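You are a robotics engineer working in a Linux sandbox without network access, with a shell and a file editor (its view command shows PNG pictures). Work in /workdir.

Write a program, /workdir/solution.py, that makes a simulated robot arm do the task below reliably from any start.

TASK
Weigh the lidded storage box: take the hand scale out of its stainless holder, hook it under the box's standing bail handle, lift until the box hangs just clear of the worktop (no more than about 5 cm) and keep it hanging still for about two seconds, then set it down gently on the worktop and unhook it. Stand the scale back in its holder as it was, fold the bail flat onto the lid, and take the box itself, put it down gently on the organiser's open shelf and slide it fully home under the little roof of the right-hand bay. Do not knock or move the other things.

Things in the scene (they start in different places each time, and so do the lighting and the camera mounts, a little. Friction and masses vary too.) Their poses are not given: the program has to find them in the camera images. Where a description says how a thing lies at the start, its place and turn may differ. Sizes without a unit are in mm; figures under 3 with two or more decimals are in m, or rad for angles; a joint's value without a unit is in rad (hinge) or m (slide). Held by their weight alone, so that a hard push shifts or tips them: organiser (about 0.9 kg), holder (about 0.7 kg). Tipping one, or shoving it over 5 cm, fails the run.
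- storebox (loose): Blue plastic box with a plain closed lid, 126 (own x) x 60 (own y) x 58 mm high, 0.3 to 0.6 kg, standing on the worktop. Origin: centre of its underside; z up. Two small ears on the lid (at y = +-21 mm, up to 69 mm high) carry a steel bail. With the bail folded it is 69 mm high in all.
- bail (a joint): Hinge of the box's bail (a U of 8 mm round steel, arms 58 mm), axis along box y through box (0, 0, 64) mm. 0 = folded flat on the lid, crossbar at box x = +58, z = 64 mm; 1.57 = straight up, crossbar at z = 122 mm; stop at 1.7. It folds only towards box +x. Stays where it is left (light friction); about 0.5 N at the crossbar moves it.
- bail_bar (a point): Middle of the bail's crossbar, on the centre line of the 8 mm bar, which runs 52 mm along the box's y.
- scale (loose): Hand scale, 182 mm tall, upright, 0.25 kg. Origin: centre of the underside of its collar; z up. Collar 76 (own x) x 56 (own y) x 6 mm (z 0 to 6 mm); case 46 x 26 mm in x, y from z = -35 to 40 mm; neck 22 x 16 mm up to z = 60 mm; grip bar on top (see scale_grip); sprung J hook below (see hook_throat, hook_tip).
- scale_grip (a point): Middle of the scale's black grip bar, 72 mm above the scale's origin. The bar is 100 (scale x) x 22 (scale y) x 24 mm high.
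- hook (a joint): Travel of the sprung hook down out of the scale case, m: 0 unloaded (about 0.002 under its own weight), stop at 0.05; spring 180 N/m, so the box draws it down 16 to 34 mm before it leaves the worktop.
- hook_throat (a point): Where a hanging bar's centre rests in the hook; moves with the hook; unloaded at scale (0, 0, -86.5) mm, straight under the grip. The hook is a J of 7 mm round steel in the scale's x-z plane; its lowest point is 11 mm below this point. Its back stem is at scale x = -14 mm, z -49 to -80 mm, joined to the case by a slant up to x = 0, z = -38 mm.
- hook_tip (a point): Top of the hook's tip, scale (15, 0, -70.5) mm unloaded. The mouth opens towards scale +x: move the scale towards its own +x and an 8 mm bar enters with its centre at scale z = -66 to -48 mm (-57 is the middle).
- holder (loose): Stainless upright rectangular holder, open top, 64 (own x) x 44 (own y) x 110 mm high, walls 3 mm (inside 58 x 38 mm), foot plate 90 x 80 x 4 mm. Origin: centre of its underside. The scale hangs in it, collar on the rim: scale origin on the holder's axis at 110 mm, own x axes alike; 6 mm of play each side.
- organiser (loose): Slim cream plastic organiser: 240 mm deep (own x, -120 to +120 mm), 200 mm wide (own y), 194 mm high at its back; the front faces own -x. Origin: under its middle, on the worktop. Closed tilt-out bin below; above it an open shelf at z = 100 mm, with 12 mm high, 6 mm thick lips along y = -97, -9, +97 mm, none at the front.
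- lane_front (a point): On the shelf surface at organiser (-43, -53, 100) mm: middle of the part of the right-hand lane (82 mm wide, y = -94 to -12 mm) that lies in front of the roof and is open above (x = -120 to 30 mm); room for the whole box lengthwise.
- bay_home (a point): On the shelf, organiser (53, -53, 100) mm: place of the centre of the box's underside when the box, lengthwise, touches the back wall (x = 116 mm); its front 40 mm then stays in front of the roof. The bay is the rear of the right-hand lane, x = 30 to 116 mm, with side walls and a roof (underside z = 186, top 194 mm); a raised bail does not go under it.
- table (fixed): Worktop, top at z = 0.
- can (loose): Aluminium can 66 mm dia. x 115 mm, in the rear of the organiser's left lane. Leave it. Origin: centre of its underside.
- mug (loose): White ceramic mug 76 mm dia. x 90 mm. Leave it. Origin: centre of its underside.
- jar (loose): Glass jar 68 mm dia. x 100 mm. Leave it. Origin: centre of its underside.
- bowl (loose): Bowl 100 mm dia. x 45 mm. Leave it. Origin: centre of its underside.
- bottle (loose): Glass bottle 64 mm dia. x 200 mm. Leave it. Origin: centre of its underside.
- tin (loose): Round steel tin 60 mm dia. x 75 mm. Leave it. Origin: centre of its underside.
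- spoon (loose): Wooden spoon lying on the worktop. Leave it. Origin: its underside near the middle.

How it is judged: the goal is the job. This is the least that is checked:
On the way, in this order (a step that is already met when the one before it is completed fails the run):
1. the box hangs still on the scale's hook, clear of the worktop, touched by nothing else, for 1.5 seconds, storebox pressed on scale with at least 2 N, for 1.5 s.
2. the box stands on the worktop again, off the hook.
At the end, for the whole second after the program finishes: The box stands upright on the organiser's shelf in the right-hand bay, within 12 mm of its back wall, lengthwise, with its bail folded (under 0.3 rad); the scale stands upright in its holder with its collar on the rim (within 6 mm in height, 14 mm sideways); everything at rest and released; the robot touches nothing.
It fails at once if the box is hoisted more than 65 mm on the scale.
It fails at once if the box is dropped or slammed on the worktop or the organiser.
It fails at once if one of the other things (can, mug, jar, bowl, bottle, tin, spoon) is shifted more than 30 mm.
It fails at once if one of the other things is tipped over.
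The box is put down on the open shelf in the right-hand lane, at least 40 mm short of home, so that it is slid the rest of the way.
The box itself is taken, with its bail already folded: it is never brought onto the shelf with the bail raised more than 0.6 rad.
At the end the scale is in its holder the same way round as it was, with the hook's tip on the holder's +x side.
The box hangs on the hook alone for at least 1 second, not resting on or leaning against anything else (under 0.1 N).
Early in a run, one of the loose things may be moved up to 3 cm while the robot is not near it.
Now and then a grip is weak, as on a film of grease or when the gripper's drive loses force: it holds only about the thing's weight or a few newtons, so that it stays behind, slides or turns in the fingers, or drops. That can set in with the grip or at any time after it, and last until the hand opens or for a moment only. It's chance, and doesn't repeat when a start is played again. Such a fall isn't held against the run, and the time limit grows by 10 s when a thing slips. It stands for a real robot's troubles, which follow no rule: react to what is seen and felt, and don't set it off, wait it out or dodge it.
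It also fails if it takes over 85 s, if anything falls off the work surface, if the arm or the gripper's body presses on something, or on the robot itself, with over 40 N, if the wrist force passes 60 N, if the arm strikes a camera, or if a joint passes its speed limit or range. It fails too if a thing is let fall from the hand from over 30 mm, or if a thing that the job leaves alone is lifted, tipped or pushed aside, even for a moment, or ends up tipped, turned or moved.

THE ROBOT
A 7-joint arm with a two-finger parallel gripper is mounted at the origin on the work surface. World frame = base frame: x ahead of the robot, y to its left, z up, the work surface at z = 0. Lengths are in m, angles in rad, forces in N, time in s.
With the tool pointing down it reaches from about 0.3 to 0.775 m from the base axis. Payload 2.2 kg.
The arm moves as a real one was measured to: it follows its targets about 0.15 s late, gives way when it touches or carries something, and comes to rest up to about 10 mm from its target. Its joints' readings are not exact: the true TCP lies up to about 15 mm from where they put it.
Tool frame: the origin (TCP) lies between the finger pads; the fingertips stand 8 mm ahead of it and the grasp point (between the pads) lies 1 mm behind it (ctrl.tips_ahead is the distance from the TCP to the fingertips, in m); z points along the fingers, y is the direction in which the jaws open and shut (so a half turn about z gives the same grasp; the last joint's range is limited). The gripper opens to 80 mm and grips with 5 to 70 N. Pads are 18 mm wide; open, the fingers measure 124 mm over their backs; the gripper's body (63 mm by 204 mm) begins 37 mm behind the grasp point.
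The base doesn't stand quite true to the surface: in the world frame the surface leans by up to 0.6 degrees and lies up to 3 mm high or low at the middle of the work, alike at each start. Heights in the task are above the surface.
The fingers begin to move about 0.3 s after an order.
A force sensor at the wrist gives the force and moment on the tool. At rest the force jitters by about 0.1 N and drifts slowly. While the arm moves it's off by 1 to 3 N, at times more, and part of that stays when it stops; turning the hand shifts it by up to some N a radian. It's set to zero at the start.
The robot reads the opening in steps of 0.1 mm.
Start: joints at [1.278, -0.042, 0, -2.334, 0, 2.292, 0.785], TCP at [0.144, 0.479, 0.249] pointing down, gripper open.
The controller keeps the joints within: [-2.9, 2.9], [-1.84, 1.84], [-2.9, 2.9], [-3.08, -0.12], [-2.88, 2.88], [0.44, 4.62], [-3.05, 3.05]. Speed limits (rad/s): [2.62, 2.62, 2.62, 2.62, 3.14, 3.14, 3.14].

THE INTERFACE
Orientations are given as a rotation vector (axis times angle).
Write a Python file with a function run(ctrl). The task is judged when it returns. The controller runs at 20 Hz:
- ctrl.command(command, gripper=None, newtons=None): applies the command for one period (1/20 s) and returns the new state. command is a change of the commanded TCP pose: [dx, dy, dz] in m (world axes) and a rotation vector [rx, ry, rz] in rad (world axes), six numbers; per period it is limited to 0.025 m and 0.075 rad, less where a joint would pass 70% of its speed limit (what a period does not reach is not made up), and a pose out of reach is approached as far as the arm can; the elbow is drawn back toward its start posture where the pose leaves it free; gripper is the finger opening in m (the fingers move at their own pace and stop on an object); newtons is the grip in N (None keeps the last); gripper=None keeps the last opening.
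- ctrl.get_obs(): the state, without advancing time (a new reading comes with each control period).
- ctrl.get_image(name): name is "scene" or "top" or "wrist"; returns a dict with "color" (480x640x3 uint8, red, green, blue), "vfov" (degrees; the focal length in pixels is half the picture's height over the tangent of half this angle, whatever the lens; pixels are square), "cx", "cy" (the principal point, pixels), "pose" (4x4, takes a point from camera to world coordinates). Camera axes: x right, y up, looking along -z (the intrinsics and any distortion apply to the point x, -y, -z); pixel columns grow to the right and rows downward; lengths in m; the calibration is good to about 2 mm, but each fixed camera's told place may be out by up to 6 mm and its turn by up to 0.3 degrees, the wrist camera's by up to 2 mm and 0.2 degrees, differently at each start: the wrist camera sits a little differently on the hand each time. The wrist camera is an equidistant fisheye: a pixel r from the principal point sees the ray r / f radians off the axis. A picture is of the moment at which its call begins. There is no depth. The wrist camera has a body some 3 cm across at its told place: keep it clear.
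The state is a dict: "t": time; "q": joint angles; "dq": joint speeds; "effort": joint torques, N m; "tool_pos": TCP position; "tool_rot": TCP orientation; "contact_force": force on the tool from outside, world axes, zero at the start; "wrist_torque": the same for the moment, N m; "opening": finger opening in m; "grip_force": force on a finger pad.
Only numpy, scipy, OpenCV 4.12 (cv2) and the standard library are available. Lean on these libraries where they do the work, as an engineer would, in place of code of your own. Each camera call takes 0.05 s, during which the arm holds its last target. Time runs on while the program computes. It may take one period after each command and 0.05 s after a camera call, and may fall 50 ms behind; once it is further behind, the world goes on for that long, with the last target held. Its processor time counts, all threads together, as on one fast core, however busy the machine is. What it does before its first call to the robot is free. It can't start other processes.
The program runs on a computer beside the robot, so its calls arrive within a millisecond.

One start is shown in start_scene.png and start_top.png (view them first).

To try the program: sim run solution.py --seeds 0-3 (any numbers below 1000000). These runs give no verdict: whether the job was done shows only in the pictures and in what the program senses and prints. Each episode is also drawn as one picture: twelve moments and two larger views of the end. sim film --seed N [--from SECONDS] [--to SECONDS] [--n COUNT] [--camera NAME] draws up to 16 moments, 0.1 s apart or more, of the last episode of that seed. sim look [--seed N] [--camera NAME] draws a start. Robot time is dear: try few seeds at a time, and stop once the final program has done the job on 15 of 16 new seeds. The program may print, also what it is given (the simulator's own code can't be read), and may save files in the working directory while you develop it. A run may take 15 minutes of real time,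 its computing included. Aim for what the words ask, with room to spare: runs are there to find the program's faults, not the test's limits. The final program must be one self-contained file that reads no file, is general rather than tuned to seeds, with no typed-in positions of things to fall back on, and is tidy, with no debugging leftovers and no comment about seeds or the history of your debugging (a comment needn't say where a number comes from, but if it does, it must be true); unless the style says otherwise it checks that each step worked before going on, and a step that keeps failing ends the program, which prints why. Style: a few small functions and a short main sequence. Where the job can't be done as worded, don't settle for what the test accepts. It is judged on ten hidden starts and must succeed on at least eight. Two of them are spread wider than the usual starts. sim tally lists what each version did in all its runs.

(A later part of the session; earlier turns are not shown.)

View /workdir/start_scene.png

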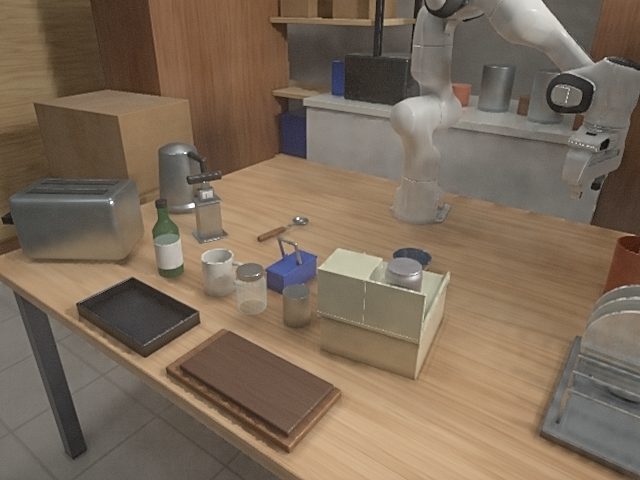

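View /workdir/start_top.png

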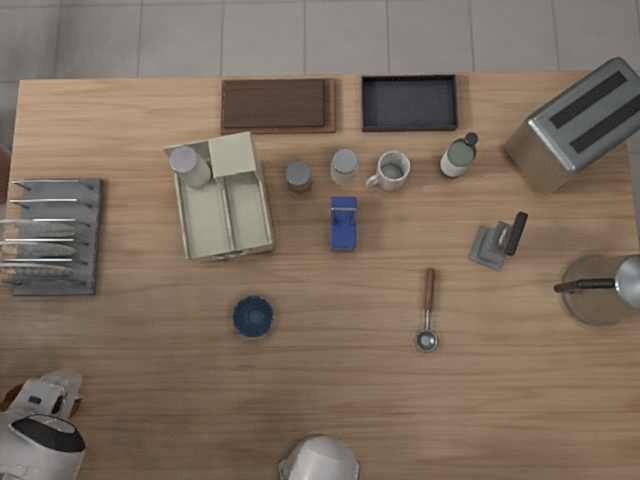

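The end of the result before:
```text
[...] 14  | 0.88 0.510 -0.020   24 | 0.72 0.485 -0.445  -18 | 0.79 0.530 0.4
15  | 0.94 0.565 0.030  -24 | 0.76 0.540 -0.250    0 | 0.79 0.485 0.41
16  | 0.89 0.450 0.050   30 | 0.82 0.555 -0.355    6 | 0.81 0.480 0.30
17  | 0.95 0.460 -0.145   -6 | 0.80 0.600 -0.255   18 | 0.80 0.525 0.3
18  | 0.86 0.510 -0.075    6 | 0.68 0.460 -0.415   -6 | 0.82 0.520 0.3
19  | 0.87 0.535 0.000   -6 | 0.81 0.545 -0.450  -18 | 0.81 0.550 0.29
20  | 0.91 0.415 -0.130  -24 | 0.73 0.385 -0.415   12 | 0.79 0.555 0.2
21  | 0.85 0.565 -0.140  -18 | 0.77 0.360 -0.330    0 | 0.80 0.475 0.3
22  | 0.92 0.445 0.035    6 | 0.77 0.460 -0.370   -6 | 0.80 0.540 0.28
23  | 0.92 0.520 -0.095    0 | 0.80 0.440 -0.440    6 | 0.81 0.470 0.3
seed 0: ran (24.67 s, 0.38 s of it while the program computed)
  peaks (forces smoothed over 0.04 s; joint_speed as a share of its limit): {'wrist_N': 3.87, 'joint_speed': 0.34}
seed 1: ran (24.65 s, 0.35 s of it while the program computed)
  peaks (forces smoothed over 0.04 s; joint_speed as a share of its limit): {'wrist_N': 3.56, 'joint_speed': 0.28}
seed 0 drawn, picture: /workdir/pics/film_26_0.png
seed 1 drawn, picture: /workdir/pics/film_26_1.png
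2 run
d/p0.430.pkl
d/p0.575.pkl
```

```bash
cd /workdir; cat > v1.py <<'E'
import pickle,numpy as np,cv2
from scipy.spatial.transform import Rotation
np.set_printoptions(precision=1,suppress=True,linewidth=170)
for k,f in enumerate(('d/p0.575.pkl','d/p0.430.pkl')):
    D=pickle.load(open(f,'rb'))
    im=[v['color'][:,:,::-1] for v in D['im'][3:] if v['name']!='top']
    print([v['tag'] for v in D['im'][3:] if v['name']!='top'])
    im=im[:12]
    cv2.imwrite(f'm{k}.png',np.vstack([np.hstack(im[i:i+3]) for i in range(0,12,3)]))
D=pickle.load(open('d/p0.575.pkl','rb'))
for o in D['log'][::4]:
    print(f"{o['t']:.2f}",o['cp']*1000,(o['tool_pos']-o['cp'])*1000,np.degrees((Rotation.from_rotvec(o['tool_rot'])*Rotation.from_rotvec(o['cR']).inv()).as_rotvec()),o['contact_force'],round(o['opening']*1000,1),round(o['grip_force'],1))
E
python3 v1.py; python3 -c "import matplotlib"
```

View /workdir/m0.png

View /workdir/m1.png

```text
['org', 'box', 'box2', 'scale', 'scale2', 'scale3', 'grip', 'lifted', 'lifted', 'overbox', 'overbox', 'overbox2', 'overbox2']
['org', 'box', 'box2', 'scale', 'scale2', 'scale3', 'grip', 'lifted', 'lifted', 'overbox', 'overbox', 'overbox2', 'overbox2']
0.57 [144.1 477.9 250.6] [ 0.  0. -2.] [-0.  0.  0.] [-0.   0.  -0.2] 80.5 0.0
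0.78 [144.1 477.9 283.6] [  0.7   2.1 -31.8] [ 0.3 -0.1 -0. ] [-1.1  0.1 -0.8] 80.5 0.0
0.97 [144.1 477.9 316.6] [  2.2   7.4 -29.6] [ 1.  -0.3  0. ] [-1.5 -0.1 -0.7] 80.5 0.0
1.18 [148.9 476.1 318.6] [-3.7  5.5  1.5] [ 1.3 -0.4  1.1] [-0.1 -0.9  1.6] 80.5 0.0
1.38 [168.7 468.6 318.7] [-17.1   8.2   0.3] [ 0.9 -0.3  4.4] [-1.   1.4 -1.1] 80.5 0.0
1.57 [200.7 456.6 318.8] [-23.5  10.9  -0.4] [ 0.9 -0.1  6.9] [-1.   0.7 -0.2] 80.5 0.0
1.77 [241.7 441.1 319. ] [-29.5  11.6  -0.7] [1.  0.  8.8] [-0.7  1.7 -0.8] 80.5 0.0
1.98 [288.5 423.5 319.2] [-34.9   9.7  -0.5] [ 1.2  0.1 10. ] [-0.  -1.3 -0. ] 80.5 0.0
2.17 [337.7 405.  319.3] [-37.1   9.2   0.2] [ 1.4 -0.1 10.5] [-1.3 -0.1  0.2] 80.5 0.0
2.38 [386.1 386.8 319.5] [-36.2   8.6  -0. ] [ 1.4 -0.7 10.5] [-0.7 -0.9  0.1] 80.5 0.0
2.58 [430.4 370.1 319.7] [-32.5   6.7  -0.3] [ 1.1 -1.4  9.9] [-0.1 -0.7  0.5] 80.5 0.0
2.77 [467.3 356.2 319.8] [-26.8   3.6  -0.3] [ 0.5 -1.9  8.7] [ 2.3  0.1 -2. ] 80.5 0.0
2.98 [493.6 346.3 319.9] [-19.2   1.1  -0.6] [ 0.2 -1.9  6.6] [ 1.5 -1.2  0.2] 80.5 0.0
3.17 [506.1 341.6 320. ] [-8.8 -1.6 -1.2] [ 0.  -1.7  3.9] [ 0.9 -1.2 -0.8] 80.5 0.0
3.38 [506.6 341.4 320. ] [ 0.  -3.5 -1.6] [-0.2 -1.5  1.5] [ 0.7 -1.4 -0.3] 80.5 0.0
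3.58 [506.6 341.4 320. ] [-0.6 -1.5 -1.3] [-0.2 -1.4  1. ] [ 0.5 -0.7 -0.1] 80.5 0.0
3.83 [506.7 340.7 319.9] [-0.6 -0.7 -1.3] [-0.  -1.2  0.9] [ 0.6 -0.9 -0.1] 80.5 0.0
4.03 [508.8 323.5 317.9] [-1.5 14.   0.4] [-0.  -1.1  1.6] [-0.2  0.6  0.1] 80.5 0.0
4.22 [513.2 287.7 313.5] [ 2.3 30.5  0.1] [-0.4 -0.5  1.5] [ 1.  -1.2  0.6] 80.5 0.0
4.42 [519.3 238.1 307.6] [ 3.5 39.7 -1.2] [-0.8  0.7  1.2] [-0.6 -0.3 -0.7] 80.5 0.0
4.62 [526.4 179.7 300.6] [ 1.2 42.5  2. ] [-0.8  1.8  1.3] [ 2.1 -1.6  0. ] 80.5 0.0
4.83 [534.1 117.6 293.1] [-0.5 42.9  2.5] [-0.6  1.9  1.3] [ 1.1 -0.9 -1.4] 80.5 0.0
5.03 [541.5  56.8 285.8] [-1.9 40.7  1.9] [-0.4  1.8  1.3] [ 1.6 -1.4 -0.9] 80.5 0.0
5.22 [548.2   2.2 279.3] [-3.6 35.3  2.1] [-0.2  1.6  1.1] [ 2.5 -3.3 -0.3] 80.5 0.0
5.42 [553.5 -41.2 274.1] [-7.3 27.2  4.9] [-0.2  1.1  0.8] [-0.  -1.  -0.7] 80.5 0.0
5.62 [556.9 -68.3 270.8] [-9.8 16.2  3.6] [-0.4  0.9  0.3] [-0.2 -1.4  0.1] 80.5 0.0
5.83 [557.7 -75.  270. ] [-8.4  1.4  0.7] [-0.8  0.8 -0.4] [ 0.9 -2.6  0.2] 80.5 0.0
6.03 [557.7 -75.  270. ] [-6.4  0.2  0.2] [-0.8  0.8 -0.4] [ 0.8 -0.8  0.4] 80.5 0.0
6.22 [557.7 -75.  270. ] [-5.9  1.8  0.2] [-0.7  0.8 -0.2] [ 0.5 -1.2 -0.1] 80.5 0.0
6.47 [557.7 -75.  265.1] [-5.9  1.2  4.8] [-0.6  0.8 -0.3] [ 0.5 -0.9  0.3] 80.5 0.0
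6.67 [557.7 -75.  247.5] [-5.4  1.3 17. ] [-0.6  1.  -0.3] [ 0.9 -1.3  1.2] 80.5 0.0
6.88 [557.7 -75.  224. ] [-5.1  0.7 19. ] [-0.9  1.4 -0.3] [ 1.2 -1.5  1.3] 80.5 0.0
7.08 [557.7 -75.  202.5] [-4.9  0.7 15.2] [-1.1  1.5 -0.4] [ 0.5 -1.1  0.5] 80.5 0.0
7.28 [557.7 -75.  190.6] [-4.5  0.6  7.5] [-1.1  1.5 -0.5] [ 0.4 -1.4 -0.9] 80.5 0.0
7.47 [557.7 -75.  190. ] [-3.6  0.4 -0.2] [-1.   1.4 -0.5] [ 0.7 -1.  -0.5] 80.5 0.0
7.67 [557.7 -75.  190. ] [-3.1  0.5 -0.4] [-0.9  1.2 -0.5] [ 0.6 -1.1  0.1] 80.5 0.0
7.92 [557.7 -75.  190.8] [-3.   0.9 -1.5] [-0.7  1.2 -0.5] [ 0.8 -0.8  0.2] 80.5 0.0
8.12 [557.7 -75.  207.2] [ -2.1   0.9 -17.1] [-0.6  1.1 -0.5] [-0.  -1.  -0.4] 80.5 0.0
8.32 [557.7 -75.  236.8] [  5.1   0.7 -30.1] [-0.5 -0.5 -0.5] [ 1.  -2.9 -0. ] 80.5 0.0
8.53 [557.7 -75.  269. ] [  6.5   1.8 -28. ] [ 0.1 -1.1 -0.5] [ 0.5  0.2 -0.6] 80.5 0.0
8.72 [557.7 -75.  293.3] [  4.9   2.6 -18.6] [ 0.5 -1.3 -0.4] [ 1.8 -1.1  1.4] 80.5 0.0
8.93 [557.4 -75.4 300. ] [ 4.   3.3 -5.2] [ 0.6 -1.2 -0.3] [ 0.  -1.4  1.3] 80.5 0.0
9.12 [551.2 -85.4 300. ] [ 8.8 11.3 -3. ] [ 0.5 -0.9 -2.5] [ 0.9 -0.7  0.5] 80.5 0.0
9.32 [ 538.3 -106.3  300. ] [17.5 18.  -4.4] [ 0.3 -0.5 -5.2] [ 1.7 -0.5 -0. ] 80.5 0.0
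9.53 [ 520.4 -135.1  300. ] [22.5 21.6 -5.4] [ 0.3 -0.1 -7.2] [ 0.9 -0.2 -0.6] 80.5 0.0
9.72 [ 499.4 -169.1  300. ] [23.5 23.6 -4.2] [ 0.3  0.1 -8.5] [ 0.2 -0.7 -1.3] 80.5 0.0
9.93 [ 477.  -205.2  300. ] [22.5 24.2 -3.6] [ 0.4  0.3 -9.1] [ 0.3  0.1 -1.3] 80.5 0.0
10.12 [ 455.1 -240.6  300. ] [20.6 23.2 -3.4] [ 0.5  0.5 -9.1] [ 1.1 -0.  -1.3] 80.5 0.0
10.32 [ 435.4 -272.3  300. ] [17.8 20.6 -3.1] [ 0.6  0.5 -8.4] [ 1.6 -1.2 -0.2] 80.5 0.0
10.53 [ 419.8 -297.5  300. ] [14.2 16.3 -3. ] [ 0.7  0.4 -7.1] [ 0.8 -1.2  1. ] 80.5 0.0
10.72 [ 410.  -313.3  300. ] [ 9.2 10.5 -3.1] [ 0.8  0.4 -5. ] [ 1.2 -1.4  0.4] 80.5 0.0
10.93 [ 407.6 -317.2  300. ] [ 3.1  2.9 -3.1] [ 0.8  0.3 -2.4] [ 0.7 -1.5 -0.4] 80.5 0.0
11.12 [ 407.6 -317.2  300. ] [ 2.   1.5 -3.1] [ 0.8  0.3 -1.3] [ 0.3 -0.7 -0. ] 80.5 0.0
11.32 [ 407.6 -317.2  300. ] [ 2.8  2.5 -2.9] [ 0.7  0.3 -1. ] [ 0.3 -0.3 -0. ] 80.5 0.0
11.57 [ 409.3 -316.5  296.4] [0.8 1.3 0.8] [ 0.7  0.3 -1. ] [ 0.4 -0.4  0.1] 80.5 0.0
11.78 [ 415.3 -313.8  283.1] [-5.   1.6 11.7] [ 0.7  0.5 -0.7] [ 0.3 -0.9  0.9] 80.5 0.0
11.97 [ 423.3 -310.2  265.5] [-8.9  2.5 15.9] [0.6 0.7 0. ] [ 0.9 -1.   0. ] 80.5 0.0
12.18 [ 430.7 -306.9  249.4] [-8.5  1.9 12.5] [0.2 1.1 0.8] [ 1.  -0.4 -0.6] 80.5 0.0
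12.38 [ 434.8 -305.1  240.4] [-5.7  2.2  6. ] [0.  1.2 1.1] [ 0.5  0.  -0.9] 80.5 0.0
12.57 [ 435. -305.  240.] [-3.   2.8 -0. ] [-0.   1.2  1.1] [ 0.9  0.  -0.2] 80.5 0.0
12.78 [ 435. -305.  240.] [-3.1  2.  -0. ] [-0.1  1.2  1. ] [ 0.5 -0.2  0.1] 80.5 0.0
13.03 [ 436.5 -306.   240. ] [-4.6  3.2 -0.1] [-0.   1.1  1.1] [ 0.8 -0.4  0.1] 80.5 0.0
13.22 [ 438.1 -307.1  240. ] [-5.3  3.8  0.5] [-0.1  1.   1.1] [ 0.5 -0.5  0.2] 80.5 0.0
13.43 [ 439.  -307.8  239.5] [-5.9  4.4  1.5] [-0.1  0.9  1.1] [ 0.5 -0.4  0.1] 80.5 0.0
13.62 [ 440.  -308.6  239. ] [-6.1  4.5  1.8] [-0.2  0.9  1. ] [ 0.2 -0.4 -0.1] 80.5 0.0
13.82 [ 440.2 -308.8  238.9] [-5.5  4.   1.2] [-0.1  0.9  1. ] [ 0.5 -0.4  0. ] 80.5 0.0
14.03 [ 440.4 -308.9  238.8] [-5.4  4.   1.3] [-0.1  0.9  1. ] [ 0.4 -0.4  0.1] 80.5 0.0
14.22 [ 440.4 -308.9  238.4] [-5.3  3.9  1.6] [-0.1  0.9  1. ] [ 0.6 -0.1  0. ] 80.5 0.0
14.43 [ 440.4 -308.9  229.8] [-5.2  3.9  9.2] [-0.1  0.9  1. ] [ 0.3 -0.3  0.2] 80.5 0.0
14.62 [ 440.4 -308.9  214.2] [-4.1  3.  15. ] [-0.   1.1  1. ] [ 0.5 -0.8  0.4] 80.5 0.0
14.82 [ 440.4 -308.9  197.2] [-3.8  2.7 13.7] [0.  1.3 1. ] [-0.4  0.   0.3] 80.5 0.0
15.03 [ 440.4 -308.9  184.4] [-3.6  2.5  9.6] [0.  1.4 1. ] [ 0.2 -0.8 -0.6] 80.5 0.0
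15.22 [ 440.4 -308.9  180.8] [-3.2  2.2  2.4] [0.  1.3 1. ] [ 0.7 -0.  -0.2] 80.5 0.0
15.43 [ 440.4 -308.9  180.8] [-2.6  1.9  0.7] [-0.   1.2  1. ] [ 0.7 -0.4  0.1] 80.5 0.0
15.62 [ 440.4 -308.9  180.8] [-2.5  1.9  0.8] [-0.   1.2  1. ] [ 0.7 -0.2  0. ] 80.5 0.0
15.88 [ 440.4 -308.9  180.8] [-2.5  1.9  0.7] [0.  1.2 1. ] [ 0.6 -0.4  0.2] 80.5 0.0
16.07 [ 440.4 -308.9  180.8] [-2.5  2.   0.7] [0.  1.2 1. ] [ 0.5 -0.3  0.2] 78.3 0.0
16.27 [ 440.4 -308.9  180.8] [-2.4  2.   0.7] [0.  1.1 1. ] [ 0.6 -0.4  0.1] 59.8 0.0
16.48 [ 440.4 -308.9  180.8] [-2.4  2.   0.7] [0.1 1.1 1. ] [ 0.5 -0.2  0. ] 39.9 0.0
16.68 [ 440.4 -308.9  180.8] [-2.1  1.2  1. ] [-0.   0.9  0.9] [-0.   0.2 -2. ] 21.8 49.4
16.88 [ 440.4 -308.9  180.8] [-2.   1.4  0.8] [-0.   0.9  0.9] [ 0.9 -0.8  0. ] 21.8 49.3
17.12 [ 440.4 -308.9  182.6] [-2.   1.4 -1. ] [-0.   0.9  0.9] [ 1.  -1.   0.2] 21.8 49.3
17.32 [ 440.4 -308.9  195.4] [ -1.8   1.3 -13.6] [-0.   0.9  0.9] [ 0.1 -0.2 -2.8] 21.8 49.4
17.52 [ 440.4 -308.9  217.1] [  2.7  -1.1 -26.6] [-0.5  0.1  1. ] [ 1.   1.4 -4.5] 21.8 49.1
17.73 [ 440.4 -308.9  243.8] [  3.6  -0.5 -29.8] [-0.6 -0.2  1. ] [-1.3  0.6 -3.5] 21.8 49.2
17.93 [ 440.4 -308.9  271.5] [  4.2  -1.9 -26.1] [-0.8 -0.7  0.8] [ 0.6  0.8 -1.7] 21.8 49.4
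18.12 [ 440.4 -308.9  296.3] [  3.8  -1.4 -23.3] [-0.8 -0.8  0.8] [ 0.2 -0.4 -2.7] 21.8 49.4
18.32 [ 440.4 -308.9  314. ] [  3.7  -1.1 -18. ] [-0.7 -0.8  0.8] [ 1.1 -0.  -1. ] 21.8 49.4
18.52 [ 440.4 -308.9  320.8] [ 3.3 -0.8 -9.7] [-0.6 -0.7  0.8] [ 0.4 -0.5 -1.8] 21.8 49.4
18.73 [ 440.4 -308.9  320.8] [ 3.  -0.6 -6.3] [-0.5 -0.5  0.8] [ 0.4 -0.1 -2.6] 21.8 49.4
18.93 [ 440.4 -308.9  320.8] [ 2.8 -0.4 -6.5] [-0.5 -0.5  0.8] [ 0.5 -0.3 -2.5] 21.8 49.4
19.27 [ 441.  -307.1  320.8] [ 2.2 -2.3 -6.4] [-0.5 -0.5  1.2] [ 0.4 -0.3 -2.4] 21.8 49.4
19.48 [ 445.4 -293.5  320.8] [ -0.4 -12.6  -6.5] [-0.4 -0.4  3.4] [-0.3 -1.2 -2.8] 21.8 49.4
19.68 [ 453.3 -269.2  320.7] [ -0.3 -22.1  -6.9] [-0.3 -0.2  5.6] [ 0.3 -0.5 -3.5] 21.8 49.4
19.88 [ 463.7 -237.4  320.6] [ -0.3 -26.8  -7.1] [-0.2  0.   7.4] [-0.8 -2.3 -3.9] 21.8 49.4
20.07 [ 475.6 -200.9  320.5] [ -1.4 -28.1  -6.5] [-0.3  0.2  8.6] [ 1.4 -0.6 -3.7] 21.8 49.4
20.27 [ 487.9 -163.   320.4] [ -2.5 -27.9  -6.2] [-0.4  0.3  9.1] [ 1.5 -2.  -2.5] 21.8 49.4
20.48 [ 499.8 -126.5  320.2] [ -2.8 -25.7  -6.2] [-0.5  0.3  8.9] [-0.5 -0.7 -2. ] 21.8 49.4
20.68 [510.1 -94.7 320.1] [ -3.5 -21.6  -6.2] [-0.6  0.3  8.1] [ 1.8 -0.5 -3.5] 21.8 49.4
20.88 [518.  -70.4 320.1] [ -5.3 -15.5  -6.2] [-0.7  0.3  6.5] [ 1.6 -1.3 -2.6] 21.8 49.4
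21.07 [522.4 -56.8 320. ] [-5.4 -8.  -4.6] [-0.8  0.1  4.3] [ 1.7 -1.1 -2.5] 21.8 49.4
21.27 [523. -55. 320.] [-4.1 -0.2 -3.5] [-0.8 -0.1  1.8] [ 0.9 -0.2 -2. ] 21.8 49.4
21.48 [523. -55. 320.] [-4.1 -0.3 -3.5] [-0.8 -0.1  1. ] [ 0.5 -1.  -2.2] 21.8 49.4
21.68 [523. -55. 320.] [-4.1 -0.8 -3.6] [-0.7 -0.1  0.9] [ 0.6 -1.  -2.6] 21.8 49.4
21.98 [523.9 -55.5 313.8] [-5.   0.2  2.3] [-0.6 -0.   0.9] [ 0.6 -0.9 -1.9] 21.8 49.4
22.18 [526.1 -56.8 298.9] [-7.4  1.1 10.3] [-0.4  0.7  0.8] [ 0.4 -0.9 -2.4] 21.8 49.4
22.38 [528.7 -58.2 281.1] [-7.3  1.7 11.7] [0.  1.3 0.7] [ 0.8  0.1 -2. ] 21.8 49.4
22.57 [530.8 -59.5 266.2] [-6.4  1.9  7.6] [0.4 1.4 0.6] [-0.1 -0.7 -2. ] 21.8 49.4
22.77 [531.7 -60.  260. ] [-4.9  1.7  0.7] [0.6 1.4 0.6] [ 0.5 -1.4 -2.9] 21.8 49.4
22.98 [531.7 -60.  260. ] [-3.8  1.5 -2.8] [0.6 1.3 0.5] [ 0.3 -0.9 -2.2] 21.8 49.4
23.18 [531.7 -60.  260. ] [-3.6  1.7 -2.7] [0.6 1.2 0.6] [ 0.4 -1.  -2.2] 21.8 49.4
Traceback (most recent call last):
  File "<string>", line 1, in <module>
    import matplotlib
ModuleNotFoundError: No module named 'matplotlib'
```

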